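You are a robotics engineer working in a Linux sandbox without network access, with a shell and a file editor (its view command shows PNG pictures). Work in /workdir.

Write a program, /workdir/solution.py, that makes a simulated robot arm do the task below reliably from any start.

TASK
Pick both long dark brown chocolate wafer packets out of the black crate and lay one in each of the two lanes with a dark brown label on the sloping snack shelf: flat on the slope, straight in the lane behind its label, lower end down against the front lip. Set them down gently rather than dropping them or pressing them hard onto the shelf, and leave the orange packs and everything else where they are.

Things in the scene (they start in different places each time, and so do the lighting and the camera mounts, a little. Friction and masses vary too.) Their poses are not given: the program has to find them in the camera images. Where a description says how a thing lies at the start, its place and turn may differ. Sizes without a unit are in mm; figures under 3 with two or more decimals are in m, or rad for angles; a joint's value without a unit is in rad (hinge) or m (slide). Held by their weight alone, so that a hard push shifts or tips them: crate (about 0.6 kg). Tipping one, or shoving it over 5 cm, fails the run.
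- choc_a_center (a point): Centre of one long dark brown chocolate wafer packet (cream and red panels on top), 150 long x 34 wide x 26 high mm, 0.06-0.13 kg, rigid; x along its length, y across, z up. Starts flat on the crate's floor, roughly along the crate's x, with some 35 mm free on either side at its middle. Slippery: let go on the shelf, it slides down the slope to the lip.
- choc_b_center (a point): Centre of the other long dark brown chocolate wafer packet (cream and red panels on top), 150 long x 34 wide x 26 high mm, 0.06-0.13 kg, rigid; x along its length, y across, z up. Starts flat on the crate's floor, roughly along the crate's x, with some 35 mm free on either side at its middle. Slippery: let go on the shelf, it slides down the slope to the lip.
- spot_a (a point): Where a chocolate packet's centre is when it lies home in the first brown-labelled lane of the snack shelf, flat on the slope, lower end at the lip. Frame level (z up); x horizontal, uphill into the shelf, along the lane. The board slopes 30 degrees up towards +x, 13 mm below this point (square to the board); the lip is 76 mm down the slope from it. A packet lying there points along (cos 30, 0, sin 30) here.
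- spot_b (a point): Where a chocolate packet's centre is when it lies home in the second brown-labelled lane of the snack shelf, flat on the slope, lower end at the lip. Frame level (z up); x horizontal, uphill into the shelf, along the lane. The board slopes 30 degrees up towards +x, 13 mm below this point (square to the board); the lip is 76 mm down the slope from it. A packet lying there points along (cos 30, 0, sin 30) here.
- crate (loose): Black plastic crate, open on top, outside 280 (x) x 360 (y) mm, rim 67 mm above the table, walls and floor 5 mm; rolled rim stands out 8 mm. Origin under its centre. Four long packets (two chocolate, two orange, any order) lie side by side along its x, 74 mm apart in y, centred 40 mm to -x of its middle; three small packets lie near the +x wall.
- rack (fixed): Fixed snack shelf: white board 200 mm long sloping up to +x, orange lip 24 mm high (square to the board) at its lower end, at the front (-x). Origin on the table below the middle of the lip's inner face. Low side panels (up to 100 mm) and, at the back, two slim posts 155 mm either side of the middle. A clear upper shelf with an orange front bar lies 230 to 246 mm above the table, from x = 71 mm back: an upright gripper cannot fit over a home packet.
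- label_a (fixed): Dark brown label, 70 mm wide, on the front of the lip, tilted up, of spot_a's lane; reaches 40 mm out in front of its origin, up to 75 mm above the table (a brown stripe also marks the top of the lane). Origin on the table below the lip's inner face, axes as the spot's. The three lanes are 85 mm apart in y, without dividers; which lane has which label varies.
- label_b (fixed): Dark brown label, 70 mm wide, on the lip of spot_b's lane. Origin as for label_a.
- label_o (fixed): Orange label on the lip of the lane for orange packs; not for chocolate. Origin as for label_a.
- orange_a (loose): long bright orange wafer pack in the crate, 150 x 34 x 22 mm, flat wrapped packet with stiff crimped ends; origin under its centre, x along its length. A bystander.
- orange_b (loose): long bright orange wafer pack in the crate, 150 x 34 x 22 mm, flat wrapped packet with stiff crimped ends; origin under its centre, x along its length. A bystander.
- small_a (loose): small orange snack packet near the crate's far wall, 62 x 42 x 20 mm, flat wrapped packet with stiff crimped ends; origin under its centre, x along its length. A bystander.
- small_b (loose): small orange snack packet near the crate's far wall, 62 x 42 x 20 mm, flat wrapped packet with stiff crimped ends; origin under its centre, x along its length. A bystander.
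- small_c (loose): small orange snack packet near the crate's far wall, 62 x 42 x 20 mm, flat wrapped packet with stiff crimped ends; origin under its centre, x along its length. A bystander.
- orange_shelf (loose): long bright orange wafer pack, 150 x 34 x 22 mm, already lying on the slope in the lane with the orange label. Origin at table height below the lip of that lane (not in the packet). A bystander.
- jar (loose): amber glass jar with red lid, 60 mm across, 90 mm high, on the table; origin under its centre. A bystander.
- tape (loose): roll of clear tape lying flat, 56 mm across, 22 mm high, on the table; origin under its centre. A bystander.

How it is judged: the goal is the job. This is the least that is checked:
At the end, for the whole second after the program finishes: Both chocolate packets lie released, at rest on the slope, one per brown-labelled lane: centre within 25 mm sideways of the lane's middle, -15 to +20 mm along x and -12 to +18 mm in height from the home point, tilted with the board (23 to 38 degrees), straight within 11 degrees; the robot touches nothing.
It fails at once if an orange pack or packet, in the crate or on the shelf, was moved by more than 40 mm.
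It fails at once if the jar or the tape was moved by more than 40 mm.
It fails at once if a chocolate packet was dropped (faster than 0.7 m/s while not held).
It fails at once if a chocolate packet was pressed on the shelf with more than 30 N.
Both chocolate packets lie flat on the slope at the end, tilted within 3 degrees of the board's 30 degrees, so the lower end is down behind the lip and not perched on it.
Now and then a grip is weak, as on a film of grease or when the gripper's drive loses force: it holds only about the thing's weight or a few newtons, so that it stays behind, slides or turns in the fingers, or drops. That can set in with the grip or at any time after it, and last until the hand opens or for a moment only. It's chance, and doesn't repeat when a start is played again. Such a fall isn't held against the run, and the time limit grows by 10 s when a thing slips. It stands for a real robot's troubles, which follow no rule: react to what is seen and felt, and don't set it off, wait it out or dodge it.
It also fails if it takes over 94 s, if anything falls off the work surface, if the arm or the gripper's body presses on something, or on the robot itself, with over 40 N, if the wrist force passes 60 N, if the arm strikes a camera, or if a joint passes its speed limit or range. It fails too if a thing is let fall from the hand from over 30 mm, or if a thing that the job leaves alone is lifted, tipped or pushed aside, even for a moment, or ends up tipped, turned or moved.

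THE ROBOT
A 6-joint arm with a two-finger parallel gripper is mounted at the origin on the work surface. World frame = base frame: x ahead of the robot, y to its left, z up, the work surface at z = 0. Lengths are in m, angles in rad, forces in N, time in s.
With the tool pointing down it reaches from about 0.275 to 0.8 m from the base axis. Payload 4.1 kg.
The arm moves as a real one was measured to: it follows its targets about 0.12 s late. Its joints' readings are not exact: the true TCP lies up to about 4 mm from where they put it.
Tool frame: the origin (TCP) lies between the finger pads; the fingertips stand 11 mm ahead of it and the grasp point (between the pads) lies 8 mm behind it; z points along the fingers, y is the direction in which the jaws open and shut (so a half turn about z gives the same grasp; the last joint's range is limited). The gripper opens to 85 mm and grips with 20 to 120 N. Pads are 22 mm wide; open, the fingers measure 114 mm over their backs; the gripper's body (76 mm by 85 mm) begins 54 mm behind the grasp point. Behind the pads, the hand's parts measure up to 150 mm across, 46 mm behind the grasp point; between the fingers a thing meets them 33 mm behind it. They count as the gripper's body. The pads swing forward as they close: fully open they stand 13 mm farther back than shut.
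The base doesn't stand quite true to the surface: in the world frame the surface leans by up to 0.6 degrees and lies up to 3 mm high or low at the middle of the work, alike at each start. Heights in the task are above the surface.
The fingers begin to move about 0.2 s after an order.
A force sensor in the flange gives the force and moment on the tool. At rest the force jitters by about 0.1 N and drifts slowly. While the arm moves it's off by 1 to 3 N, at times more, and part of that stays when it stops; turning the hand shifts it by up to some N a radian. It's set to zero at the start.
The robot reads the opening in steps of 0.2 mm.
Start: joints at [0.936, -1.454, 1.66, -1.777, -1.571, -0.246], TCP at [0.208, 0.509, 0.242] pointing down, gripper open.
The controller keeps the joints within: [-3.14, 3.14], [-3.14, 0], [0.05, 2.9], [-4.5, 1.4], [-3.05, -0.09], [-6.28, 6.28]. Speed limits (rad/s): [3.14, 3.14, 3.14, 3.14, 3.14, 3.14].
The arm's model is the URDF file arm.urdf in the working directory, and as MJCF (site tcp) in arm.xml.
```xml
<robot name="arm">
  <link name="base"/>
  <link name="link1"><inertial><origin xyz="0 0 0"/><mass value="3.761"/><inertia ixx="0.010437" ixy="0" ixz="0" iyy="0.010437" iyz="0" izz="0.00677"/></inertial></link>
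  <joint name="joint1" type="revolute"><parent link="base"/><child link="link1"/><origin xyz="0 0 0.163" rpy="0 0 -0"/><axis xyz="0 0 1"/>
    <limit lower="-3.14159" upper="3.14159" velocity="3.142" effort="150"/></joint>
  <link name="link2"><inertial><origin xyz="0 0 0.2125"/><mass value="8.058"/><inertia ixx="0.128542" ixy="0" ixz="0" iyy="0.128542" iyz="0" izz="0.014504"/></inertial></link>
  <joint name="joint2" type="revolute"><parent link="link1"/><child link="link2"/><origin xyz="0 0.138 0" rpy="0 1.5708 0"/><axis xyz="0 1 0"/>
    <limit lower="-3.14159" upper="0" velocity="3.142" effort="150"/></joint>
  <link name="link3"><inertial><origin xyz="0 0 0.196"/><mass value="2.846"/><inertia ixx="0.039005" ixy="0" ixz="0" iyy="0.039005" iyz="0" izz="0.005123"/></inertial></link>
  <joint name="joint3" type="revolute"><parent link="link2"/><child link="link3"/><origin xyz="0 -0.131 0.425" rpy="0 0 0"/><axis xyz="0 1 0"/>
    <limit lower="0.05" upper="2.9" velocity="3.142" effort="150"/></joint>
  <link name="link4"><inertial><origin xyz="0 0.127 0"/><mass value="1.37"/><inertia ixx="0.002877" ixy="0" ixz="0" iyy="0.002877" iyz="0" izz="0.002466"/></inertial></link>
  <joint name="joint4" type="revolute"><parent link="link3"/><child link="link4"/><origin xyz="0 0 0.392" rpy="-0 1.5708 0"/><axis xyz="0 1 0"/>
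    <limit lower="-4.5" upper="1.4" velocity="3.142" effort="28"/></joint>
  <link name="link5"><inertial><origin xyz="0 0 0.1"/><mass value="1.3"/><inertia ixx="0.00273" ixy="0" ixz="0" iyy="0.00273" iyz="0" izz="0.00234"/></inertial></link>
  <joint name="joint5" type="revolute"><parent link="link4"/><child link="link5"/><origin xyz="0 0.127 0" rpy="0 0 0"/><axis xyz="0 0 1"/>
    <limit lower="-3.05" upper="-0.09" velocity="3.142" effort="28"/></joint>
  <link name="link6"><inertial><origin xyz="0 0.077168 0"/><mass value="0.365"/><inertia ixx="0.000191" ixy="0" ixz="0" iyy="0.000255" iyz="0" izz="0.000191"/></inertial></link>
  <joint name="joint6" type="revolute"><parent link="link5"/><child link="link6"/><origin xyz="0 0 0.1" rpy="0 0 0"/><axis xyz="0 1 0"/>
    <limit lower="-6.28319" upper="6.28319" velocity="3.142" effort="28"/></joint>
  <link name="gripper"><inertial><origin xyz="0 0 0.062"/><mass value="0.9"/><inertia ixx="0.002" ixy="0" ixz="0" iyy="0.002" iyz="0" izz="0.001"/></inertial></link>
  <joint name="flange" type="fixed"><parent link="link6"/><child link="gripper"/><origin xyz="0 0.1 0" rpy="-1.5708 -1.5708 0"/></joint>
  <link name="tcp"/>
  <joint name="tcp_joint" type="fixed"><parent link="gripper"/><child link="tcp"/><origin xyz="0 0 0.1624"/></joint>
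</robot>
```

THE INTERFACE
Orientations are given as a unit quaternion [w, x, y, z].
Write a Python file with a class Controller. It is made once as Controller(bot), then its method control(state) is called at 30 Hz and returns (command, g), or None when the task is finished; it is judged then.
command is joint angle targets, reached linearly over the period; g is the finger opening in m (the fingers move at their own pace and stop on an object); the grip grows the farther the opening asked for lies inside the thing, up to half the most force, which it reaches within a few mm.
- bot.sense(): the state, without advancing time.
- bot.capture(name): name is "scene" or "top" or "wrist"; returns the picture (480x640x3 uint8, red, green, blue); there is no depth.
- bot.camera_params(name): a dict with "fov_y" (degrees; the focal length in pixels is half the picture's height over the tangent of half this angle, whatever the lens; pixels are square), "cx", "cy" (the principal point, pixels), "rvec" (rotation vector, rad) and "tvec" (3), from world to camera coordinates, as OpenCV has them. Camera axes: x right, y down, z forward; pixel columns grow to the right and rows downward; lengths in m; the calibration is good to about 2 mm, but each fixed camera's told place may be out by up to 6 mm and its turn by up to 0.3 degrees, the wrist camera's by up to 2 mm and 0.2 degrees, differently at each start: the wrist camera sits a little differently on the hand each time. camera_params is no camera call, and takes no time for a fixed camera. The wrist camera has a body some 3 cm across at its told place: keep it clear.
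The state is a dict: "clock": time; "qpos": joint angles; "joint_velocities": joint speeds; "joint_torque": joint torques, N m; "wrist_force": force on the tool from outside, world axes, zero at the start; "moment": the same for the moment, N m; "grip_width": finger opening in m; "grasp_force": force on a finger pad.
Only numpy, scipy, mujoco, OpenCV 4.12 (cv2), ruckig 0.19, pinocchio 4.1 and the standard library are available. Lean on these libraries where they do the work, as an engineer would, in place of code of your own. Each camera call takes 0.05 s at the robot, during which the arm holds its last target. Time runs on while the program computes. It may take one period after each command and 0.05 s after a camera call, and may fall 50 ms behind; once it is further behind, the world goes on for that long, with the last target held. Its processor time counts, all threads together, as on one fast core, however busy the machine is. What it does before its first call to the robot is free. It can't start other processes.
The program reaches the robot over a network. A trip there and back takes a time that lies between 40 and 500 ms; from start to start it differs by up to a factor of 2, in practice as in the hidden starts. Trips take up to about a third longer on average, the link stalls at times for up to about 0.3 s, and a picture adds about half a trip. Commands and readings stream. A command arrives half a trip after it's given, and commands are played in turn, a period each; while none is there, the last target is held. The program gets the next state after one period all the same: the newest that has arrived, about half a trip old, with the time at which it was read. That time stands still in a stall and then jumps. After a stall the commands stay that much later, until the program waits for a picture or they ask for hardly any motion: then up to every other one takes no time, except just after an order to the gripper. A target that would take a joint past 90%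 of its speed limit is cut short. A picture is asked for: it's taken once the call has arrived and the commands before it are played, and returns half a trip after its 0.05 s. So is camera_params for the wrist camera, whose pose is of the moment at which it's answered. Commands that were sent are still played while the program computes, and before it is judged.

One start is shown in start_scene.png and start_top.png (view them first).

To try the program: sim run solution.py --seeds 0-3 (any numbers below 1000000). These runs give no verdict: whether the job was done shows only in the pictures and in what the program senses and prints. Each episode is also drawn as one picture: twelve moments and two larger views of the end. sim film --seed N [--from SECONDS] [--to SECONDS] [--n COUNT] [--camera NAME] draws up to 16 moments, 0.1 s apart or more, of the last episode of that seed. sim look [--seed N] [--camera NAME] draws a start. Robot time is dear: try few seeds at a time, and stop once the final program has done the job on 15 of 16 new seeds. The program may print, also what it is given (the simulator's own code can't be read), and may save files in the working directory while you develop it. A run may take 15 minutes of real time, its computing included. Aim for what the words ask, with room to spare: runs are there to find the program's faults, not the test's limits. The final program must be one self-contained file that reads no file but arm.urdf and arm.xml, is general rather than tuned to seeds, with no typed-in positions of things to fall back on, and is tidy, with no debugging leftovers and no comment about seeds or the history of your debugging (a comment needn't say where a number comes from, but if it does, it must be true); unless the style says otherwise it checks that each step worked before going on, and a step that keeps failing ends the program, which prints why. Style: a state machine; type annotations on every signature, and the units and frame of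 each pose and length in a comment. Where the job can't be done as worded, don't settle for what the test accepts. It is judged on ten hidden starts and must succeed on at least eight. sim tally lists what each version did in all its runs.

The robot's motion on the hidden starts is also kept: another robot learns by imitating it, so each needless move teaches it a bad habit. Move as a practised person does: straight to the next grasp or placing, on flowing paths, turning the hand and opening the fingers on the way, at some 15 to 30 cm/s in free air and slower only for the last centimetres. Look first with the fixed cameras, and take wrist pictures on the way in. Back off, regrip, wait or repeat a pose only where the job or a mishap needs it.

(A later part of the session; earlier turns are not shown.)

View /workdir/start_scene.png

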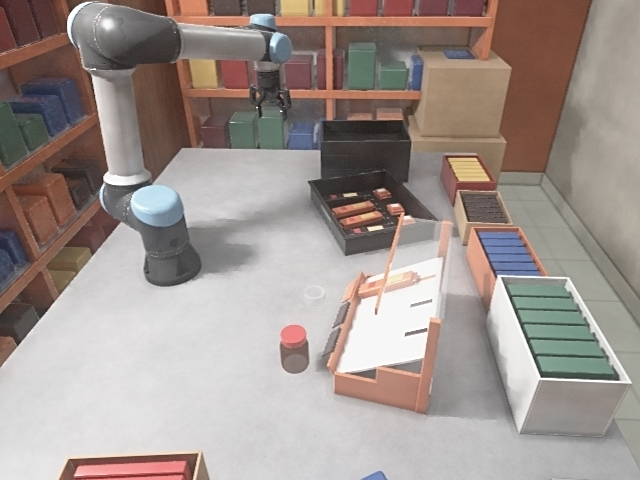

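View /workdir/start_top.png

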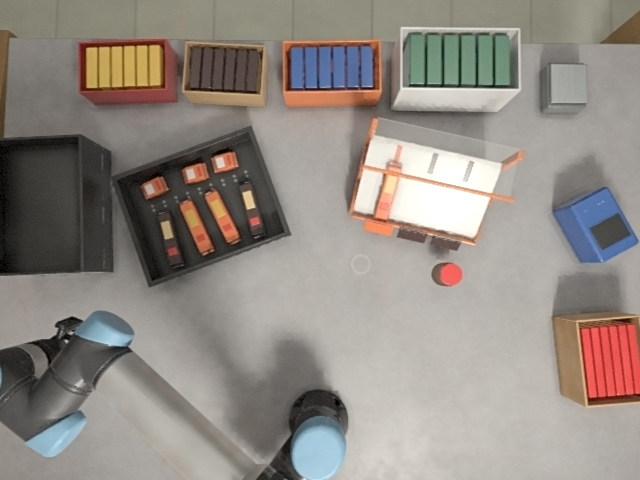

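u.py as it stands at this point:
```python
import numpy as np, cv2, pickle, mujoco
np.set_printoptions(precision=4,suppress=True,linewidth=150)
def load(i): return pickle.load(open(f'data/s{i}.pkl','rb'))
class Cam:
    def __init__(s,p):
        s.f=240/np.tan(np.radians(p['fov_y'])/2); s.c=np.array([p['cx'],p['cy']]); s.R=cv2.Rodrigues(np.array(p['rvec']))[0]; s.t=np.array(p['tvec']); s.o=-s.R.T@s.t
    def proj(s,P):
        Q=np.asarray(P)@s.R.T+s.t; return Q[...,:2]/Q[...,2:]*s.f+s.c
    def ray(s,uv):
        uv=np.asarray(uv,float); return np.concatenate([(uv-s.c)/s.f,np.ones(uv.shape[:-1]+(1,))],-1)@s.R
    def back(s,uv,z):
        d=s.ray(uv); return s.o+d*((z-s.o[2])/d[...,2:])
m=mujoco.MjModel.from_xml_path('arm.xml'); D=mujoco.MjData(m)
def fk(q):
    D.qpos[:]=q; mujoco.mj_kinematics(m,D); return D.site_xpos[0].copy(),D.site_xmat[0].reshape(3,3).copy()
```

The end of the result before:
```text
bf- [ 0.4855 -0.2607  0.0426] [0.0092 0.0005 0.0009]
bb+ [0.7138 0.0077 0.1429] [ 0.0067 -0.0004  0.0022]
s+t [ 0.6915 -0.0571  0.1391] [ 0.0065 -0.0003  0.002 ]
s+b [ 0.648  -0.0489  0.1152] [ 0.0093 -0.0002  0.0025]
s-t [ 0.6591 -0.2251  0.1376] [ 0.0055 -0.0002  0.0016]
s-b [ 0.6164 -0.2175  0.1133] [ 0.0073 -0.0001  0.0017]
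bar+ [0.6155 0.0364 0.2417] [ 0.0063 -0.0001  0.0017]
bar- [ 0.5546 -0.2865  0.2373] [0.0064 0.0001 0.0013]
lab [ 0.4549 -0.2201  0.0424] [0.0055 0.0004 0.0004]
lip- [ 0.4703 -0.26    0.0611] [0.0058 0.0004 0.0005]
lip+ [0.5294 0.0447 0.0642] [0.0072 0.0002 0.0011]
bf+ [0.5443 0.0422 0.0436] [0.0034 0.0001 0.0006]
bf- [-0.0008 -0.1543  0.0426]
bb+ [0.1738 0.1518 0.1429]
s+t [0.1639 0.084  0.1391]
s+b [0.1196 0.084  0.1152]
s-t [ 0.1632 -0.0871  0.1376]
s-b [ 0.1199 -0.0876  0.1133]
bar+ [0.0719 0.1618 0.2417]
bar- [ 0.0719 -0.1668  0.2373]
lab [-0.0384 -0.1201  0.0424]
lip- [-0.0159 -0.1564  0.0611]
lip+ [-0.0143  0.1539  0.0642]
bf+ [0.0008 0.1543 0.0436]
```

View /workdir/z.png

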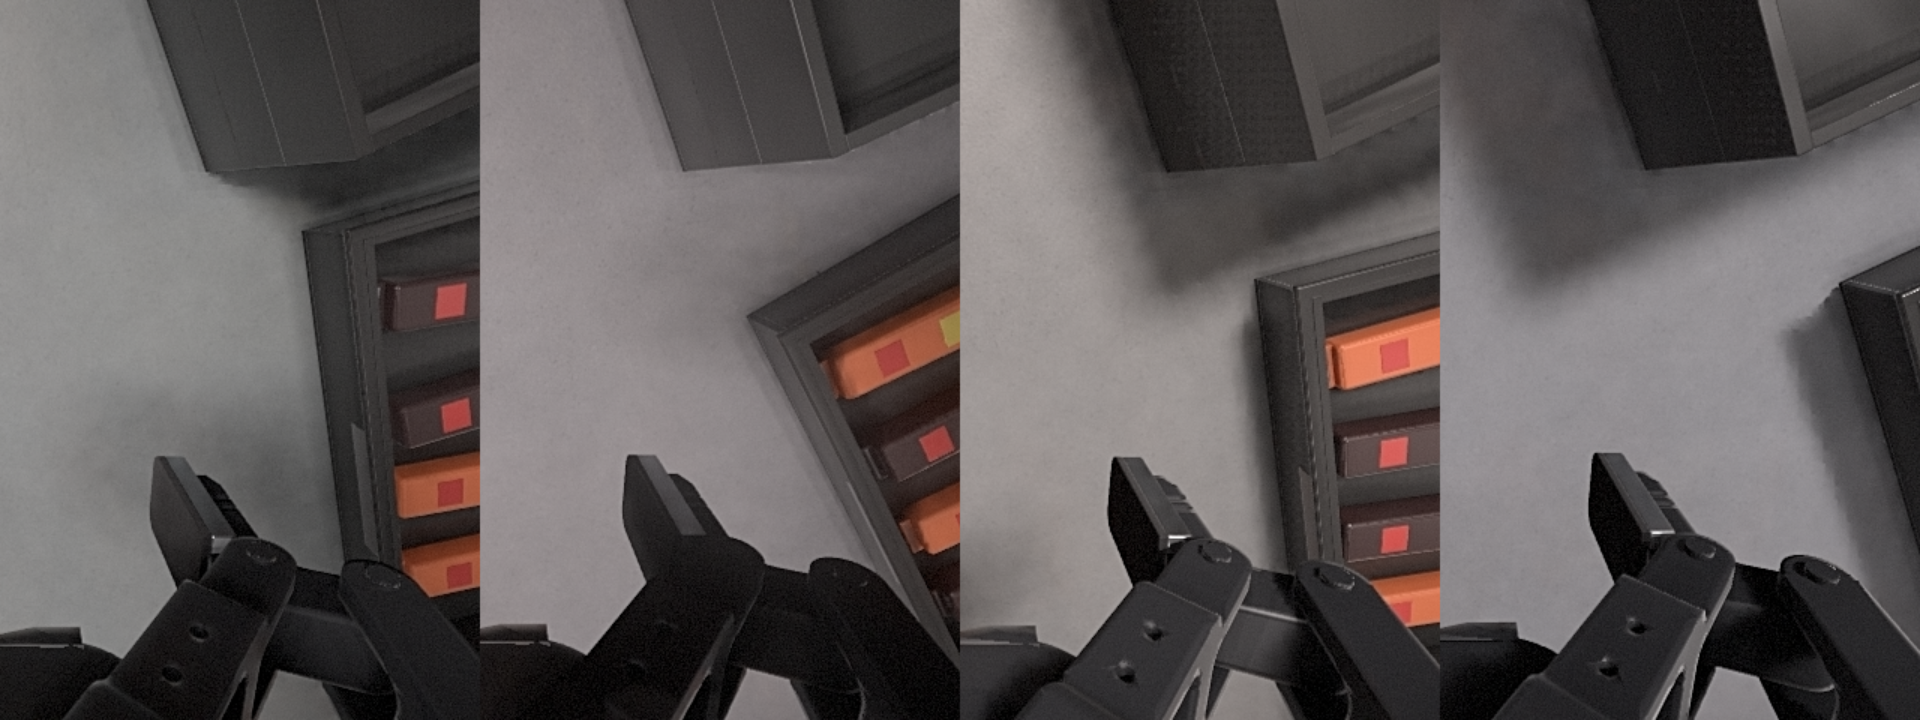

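```bash
cd /workdir; for s in $(seq 4 33); do f=$(sim look --seed $s --camera top | cut -d' ' -f2); mv $f data/top$s.png; done; python -c "
from u import *
I=[cv2.imread(f'data/top{i}.png')[80:370,90:550] for i in range(7,27)]
cv2.imwrite('m.png',np.vstack([np.hstack(I[k:k+4]) for k in range(0,20,4)]))
o=[]
for i in range(4):
  d=load(i);T=Cam(d['top_p'])
  X,Y=np.meshgrid(np.arange(.82,.36,-.0005),np.arange(.52,.02,-.0005),indexing='ij')
  uv=T.proj(np.dstack([X,Y,X*0+.031])).astype('f4'); o.append(cv2.remap(d['top'],uv,None,cv2.INTER_CUBIC)[...,::-1])
cv2.imwrite('z.png',np.vstack([np.hstack(o[:2]),np.hstack(o[2:])]))
a=load(0)['top']
print(a[212:268:2,168]);print(a[228,155:215:2]);print(a[251,165:185:2])
"
```

View /workdir/m.png

View /workdir/z.png

```text
[[ 95  94  89]
 [ 98  97  92]
 [ 97  96  91]
 [ 95  94  90]
 [ 98  96  92]
 [ 97  95  90]
 [ 94  93  88]
 [ 97  95  90]
 [100  98  93]
 [100  98  94]
 [101  99  94]
 [101  99  94]
 [100  98  93]
 [103 101  96]
 [102  99  95]
 [ 99  97  92]
 [ 98  96  91]
 [ 98  96  91]
 [ 99  97  92]
 [ 99  97  92]
 [ 95  93  89]
 [ 79  78  74]
 [ 72  71  67]
 [ 65  64  61]
 [ 64  63  59]
 [ 59  58  55]
 [ 76  74  70]
 [104 102  97]]
[[ 40  33  29]
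 [ 37  34  31]
 [ 41  39  37]
 [ 70  69  65]
 [ 99  98  94]
 [101 100  95]
 [101  99  94]
 [ 98  96  91]
 [ 92  88  83]
 [117 108 102]
 [118 105  99]
 [118 103  97]
 [116 102  95]
 [120 106  99]
 [121 107 101]
 [ 87  74  69]
 [ 48  38  34]
 [ 37  33  30]
 [ 56  54  51]
 [ 65  64  60]
 [ 83  81  77]
 [ 94  84  76]
 [111  74  56]
 [223 154 117]
 [244 167 111]
 [254 186 118]
 [255 199 126]
 [255 199 127]
 [243 175 115]
 [198 129  90]]
[[103 101  97]
 [ 95  94  89]
 [ 87  85  80]
 [ 89  83  79]
 [129 120 116]
 [132 122 117]
 [125 115 110]
 [117 106 101]
 [115 103  99]
 [101  90  86]]
```

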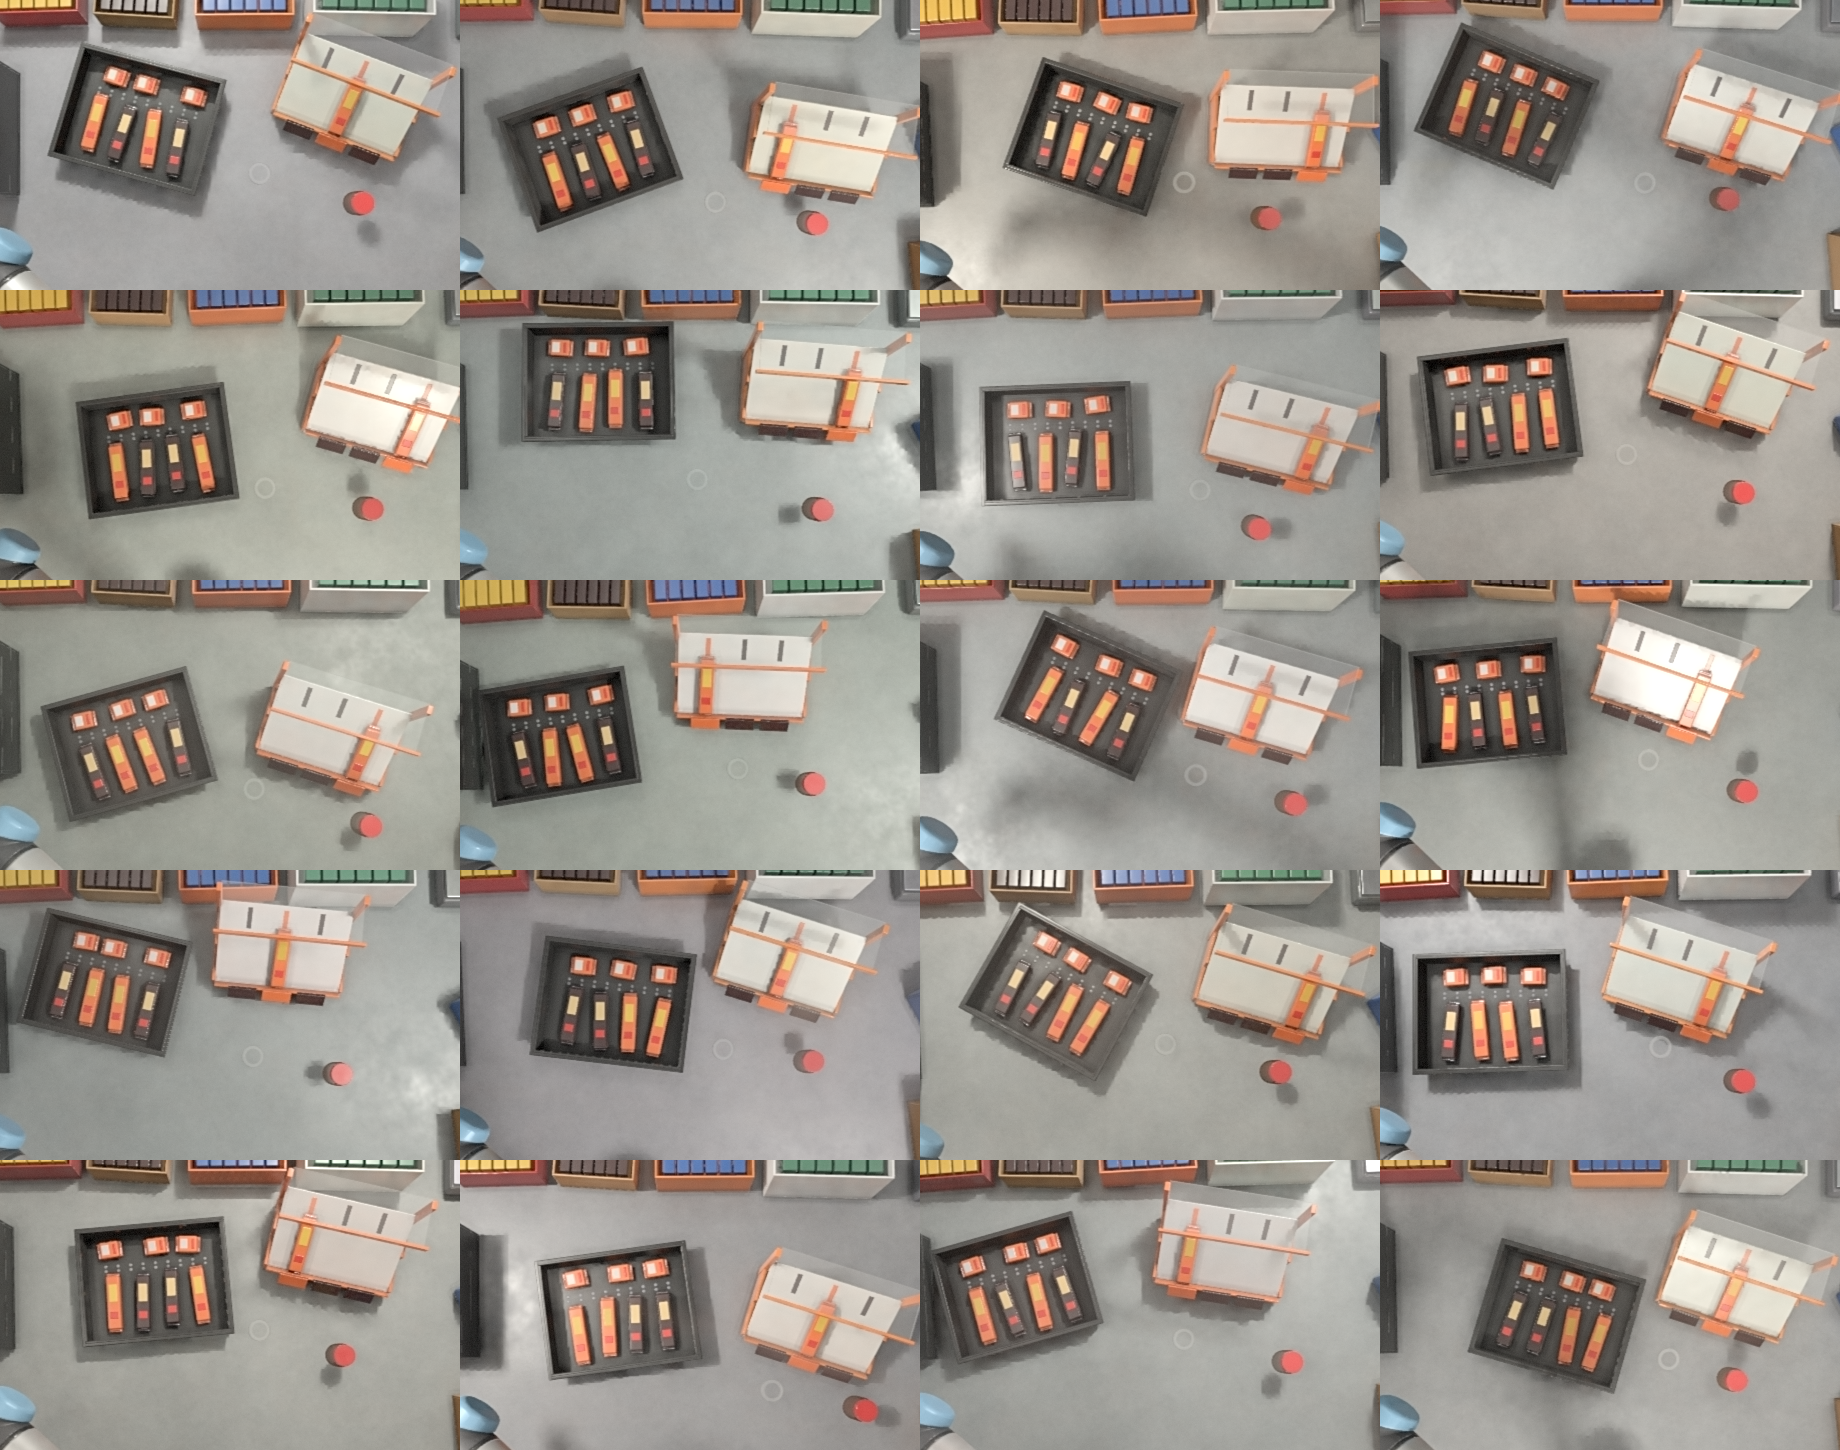

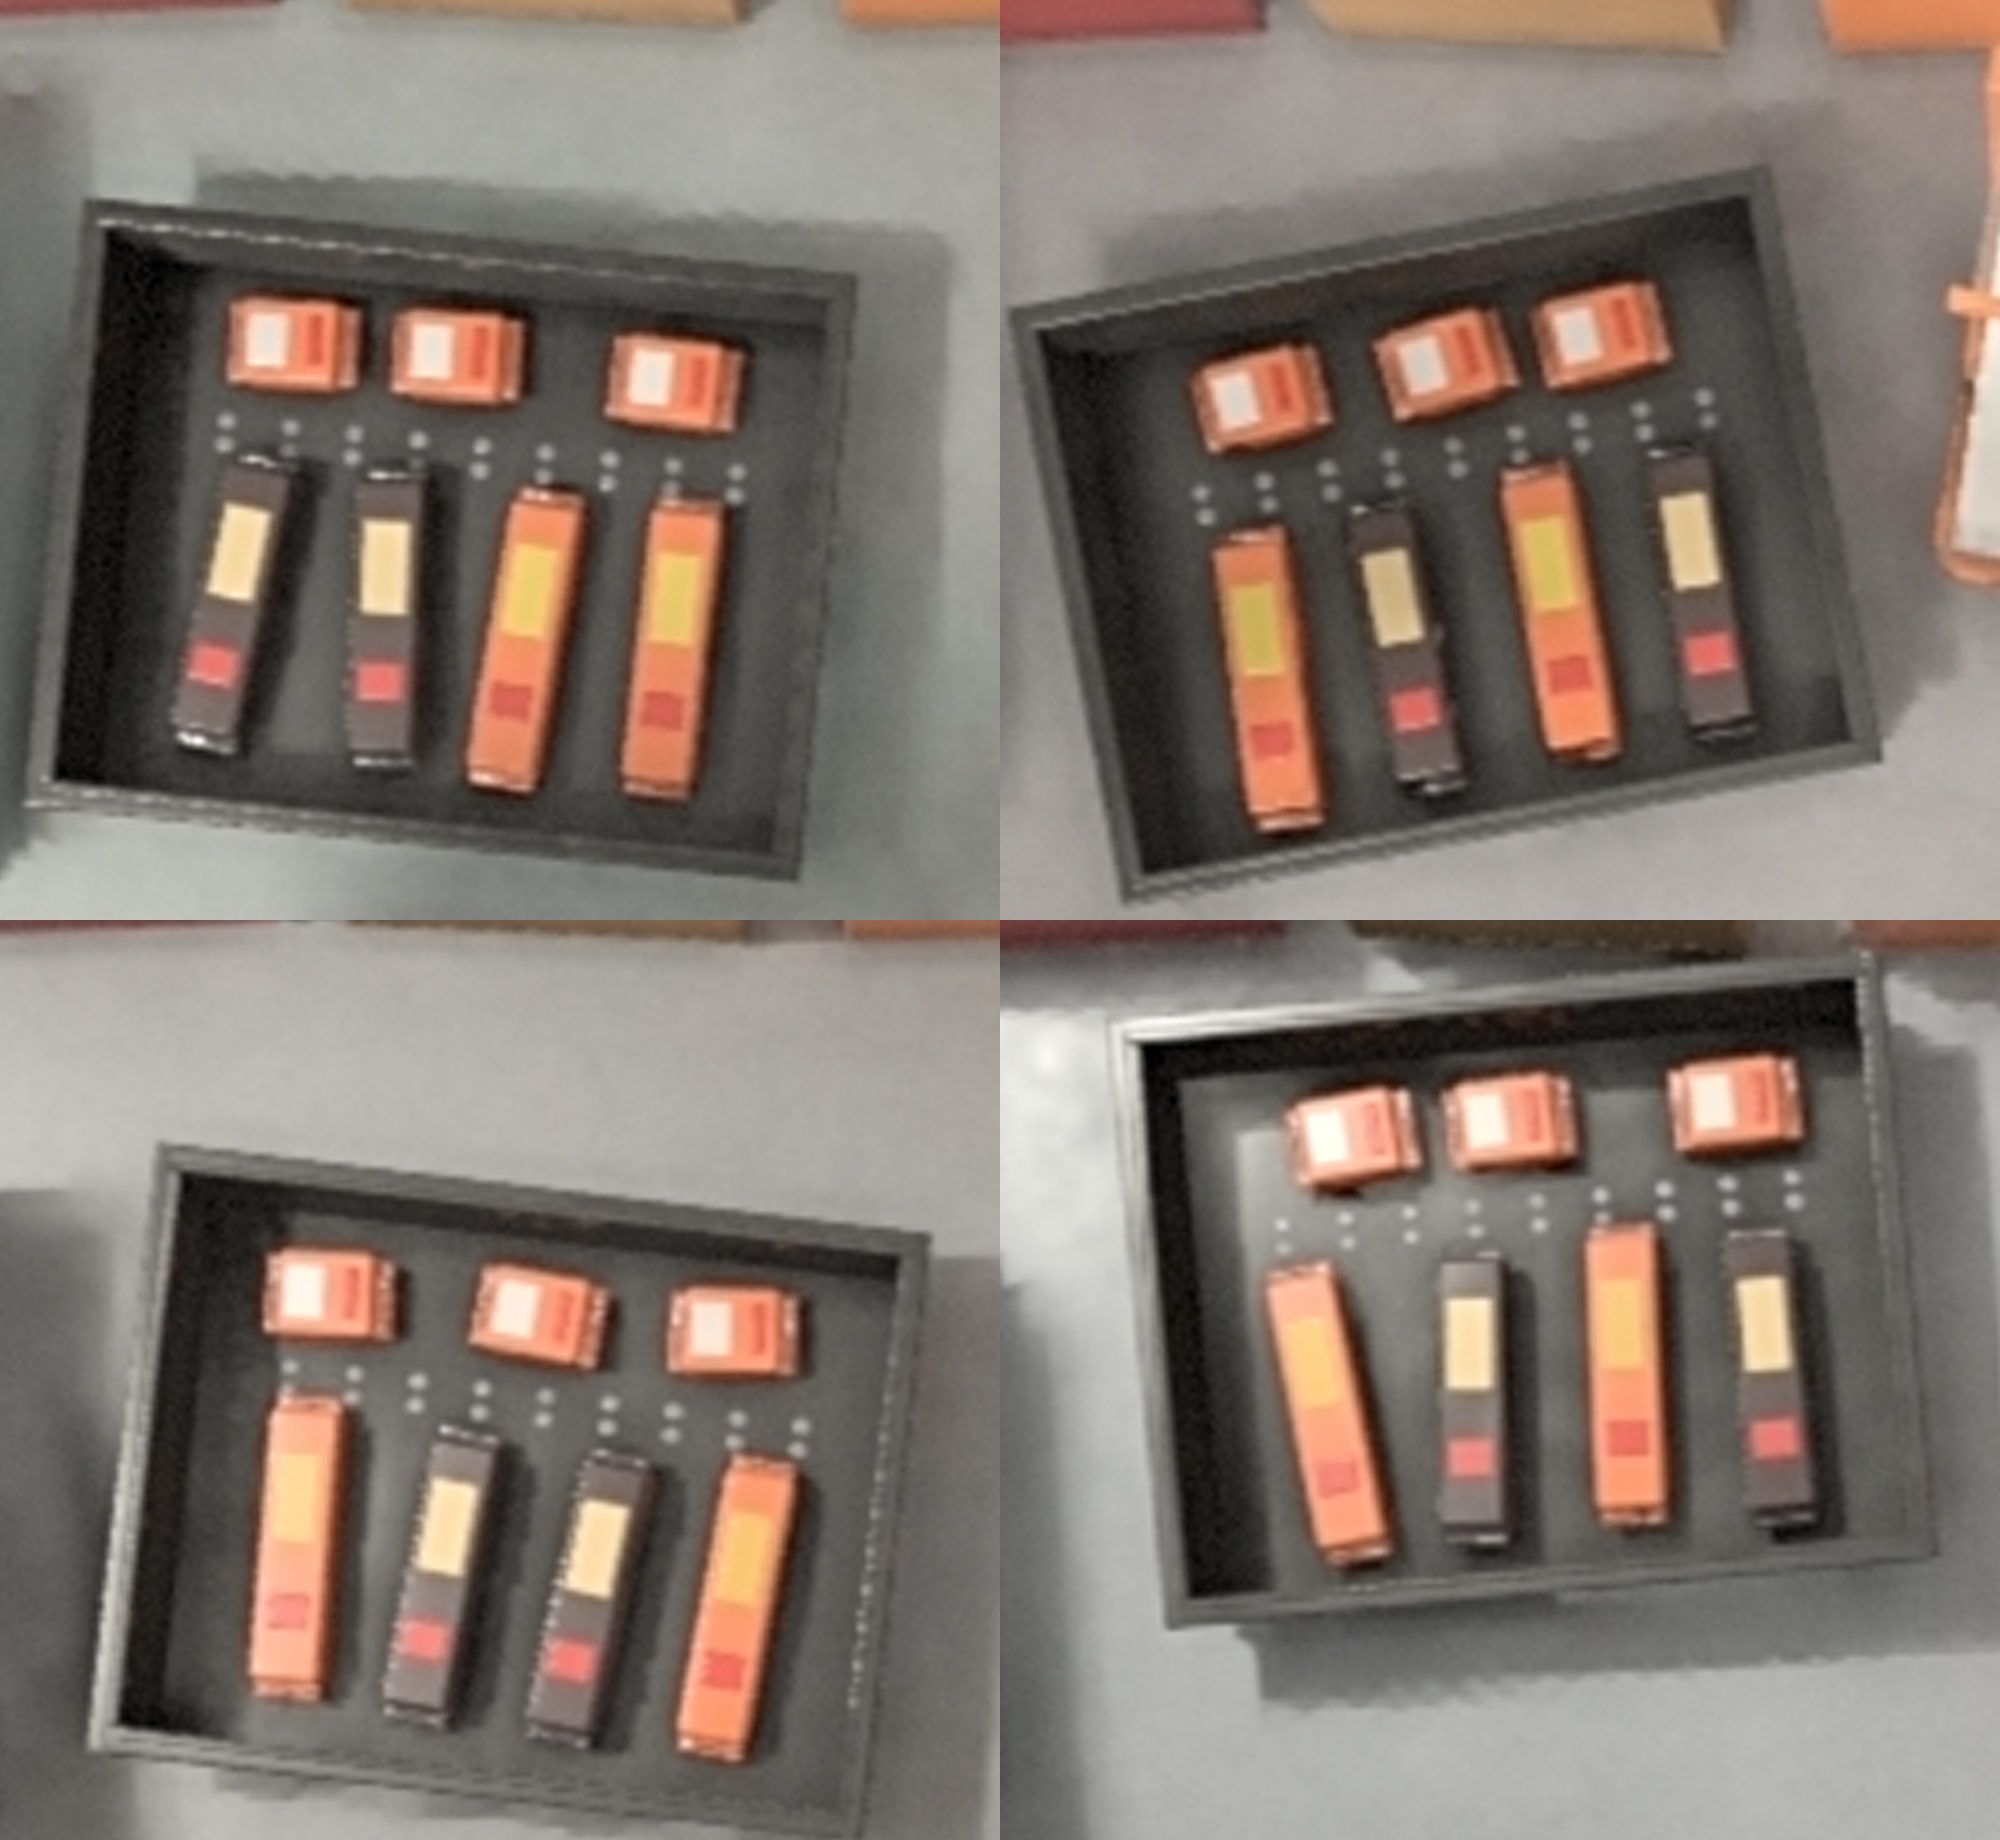

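```bash
cd /workdir; cat > probe2.py <<'E'
import numpy as np, pickle, mujoco
from scipy.spatial.transform import Rotation as Ro
m=mujoco.MjModel.from_xml_path('arm.xml'); D=mujoco.MjData(m)
def fk(q):
    D.qpos[:]=q; mujoco.mj_kinematics(m,D); mujoco.mj_comPos(m,D); return D.site_xpos[0].copy(),D.site_xmat[0].reshape(3,3).copy()
def ik(p,R,q):
    q=q.copy();J=np.zeros((6,6))
    for _ in range(5):
        a,B=fk(q); mujoco.mj_jacSite(m,D,J[:3],J[3:],0); q+=np.linalg.solve(J,np.r_[p-a,Ro.from_matrix(R@B.T).as_rotvec()])
    return q
def ori(yaw,tilt=0): return Ro.from_euler('ZY',[yaw,-tilt],degrees=True).as_matrix()@np.diag([-1,1,-1.])
class Controller:
    def __init__(s,bot): s.bot=bot; s.g=s.run()
    def control(s,st): s.st=st; return next(s.g,None)
    def run(s):
        q=s.st['qpos'].copy(); out=[]
        Rr=Ro.from_euler('z',-10.7,degrees=True).as_matrix(); o=np.array([.518,-.109,0])
        L=[((.4975,.32,.16),ori(10.5),2.5),((.4975,.32,.10),ori(10.5),.8),((.51,.25,.11),ori(-10,12),1),((.5255,.1715,.09),ori(10),1),
           (o+Rr@[-.02,.085,.21],ori(-10.7,30),1.5),(o+Rr@[.017,.085,.168],ori(-10.7,30),.8),(o+Rr@[.04,.085,.128],ori(-10.7,30),.8),(o+Rr@[.0,0,.19],ori(-10.7,42),1.),(o+Rr@[.017,-.085,.168],ori(-10.7,30),1)]
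        for p,R,T in L:
            p0,R0=fk(q); w=Ro.from_matrix(R@R0.T).as_rotvec(); n=int(T*30)
            for i in range(1,n+1):
                t=i/n; t=t**3*(10-15*t+6*t*t); q=ik(p0+(np.array(p)-p0)*t,Ro.from_rotvec(w*t).as_matrix()@R0,q); yield q,.048
            for i in range(4): yield q,.048
            im=s.bot.capture('wrist'); st=s.bot.sense(); cp=s.bot.camera_params('wrist'); st2=s.bot.sense()
            print(np.round(1e3*(st['qpos']-q),2),np.round(1e3*(st2['qpos']-q),2),st['wrist_force'].round(2),st['grip_width'])
            out.append(dict(im=im,q=st['qpos'],q2=st2['qpos'],p=cp))
        out[-1]['top']=s.bot.capture('top');out[-1]['scene']=s.bot.capture('scene')
        pickle.dump(out,open('/workdir/data/cal.pkl','wb'))
E
sim run probe2.py --seeds 1; python -c "
from u import *
o=pickle.load(open('data/cal.pkl','rb'));I=[a['im'][...,::-1] for a in o]
cv2.imwrite('m.png',np.vstack([np.hstack(I[0:3]),np.hstack(I[3:6]),np.hstack(I[6:9])]))
cv2.imwrite('z.png',np.hstack([o[-1]['top'],o[-1]['scene']])[...,::-1])
for a in o:
  p,R=fk(a['q2']);c=Cam(a['p']);print(R.T@(c.o-p),cv2.Rodrigues(R.T@c.R.T)[0].T)
"
```

View /workdir/m.png

View /workdir/z.png

```text
seed 1: ran (19.72 s)
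  peaks (forces smoothed over 0.04 s; joint_speed as a share of its limit): {'wrist_N': 0.76, 'joint_speed': 0.65}
  printed:
    [ 0.   -0.    0.01  0.   -0.    0.05] [ 0.    0.01  0.01  0.   -0.   -0.  ] [-1.9  8.8 -0. ] 0.04807
    [ 0.   -0.   -0.02  0.04 -0.   -0.  ] [ 0. -0.  0.  0. -0. -0.] [-1.51  8.63  0.08] 0.04807
    [-0.    0.01 -0.03  0.05  0.02 -0.06] [-0.   -0.01  0.    0.    0.    0.  ] [-1.07  8.44  0.3 ] 0.04807
    [ 0.    0.    0.02 -0.05 -0.    0.1 ] [ 0.    0.    0.01  0.01 -0.    0.01] [-0.96  8.66  0.31] 0.04807
    [ 0.02  0.01 -0.01  0.03 -0.02 -0.  ] [ 0.    0.01 -0.    0.01 -0.   -0.  ] [-1.56  8.51  0.6 ] 0.04807
    [-0.01 -0.01  0.01  0.04  0.01 -0.  ] [-0.01  0.   -0.    0.    0.01 -0.  ] [-1.98  7.97  1.23] 0.04807
    [-0.   -0.    0.    0.03  0.01 -0.  ] [-0.   -0.    0.    0.01  0.01 -0.  ] [-1.54  8.15  1.25] 0.04807
    [ 0.02  0.01 -0.02  0.01 -0.06  0.04] [ 0.   -0.01  0.01 -0.   -0.01  0.01] [-2.42  8.27  0.44] 0.04807
    [-0.   -0.    0.04 -0.07  0.04  0.03] [-0.   -0.   -0.   -0.01  0.   -0.  ] [-1.58  8.41  0.76] 0.04807
seed 1 drawn, picture: /workdir/pics/film_5_1.png
1 run
[ 0.0752  0.0056 -0.1322] [[-0.2354 -0.2358  1.5591]]
[ 0.0752  0.0056 -0.1321] [[-0.2354 -0.2358  1.5591]]
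[ 0.0752  0.0056 -0.1321] [[-0.2354 -0.2358  1.5591]]
[ 0.0752  0.0056 -0.1321] [[-0.2354 -0.2358  1.5591]]
[ 0.0752  0.0056 -0.1321] [[-0.2354 -0.2358  1.5591]]
[ 0.0752  0.0056 -0.1321] [[-0.2354 -0.2358  1.5591]]
[ 0.0752  0.0056 -0.1321] [[-0.2354 -0.2358  1.5591]]
[ 0.0752  0.0056 -0.1321] [[-0.2354 -0.2358  1.5591]]
[ 0.0752  0.0056 -0.1321] [[-0.2354 -0.2357  1.5591]]
```

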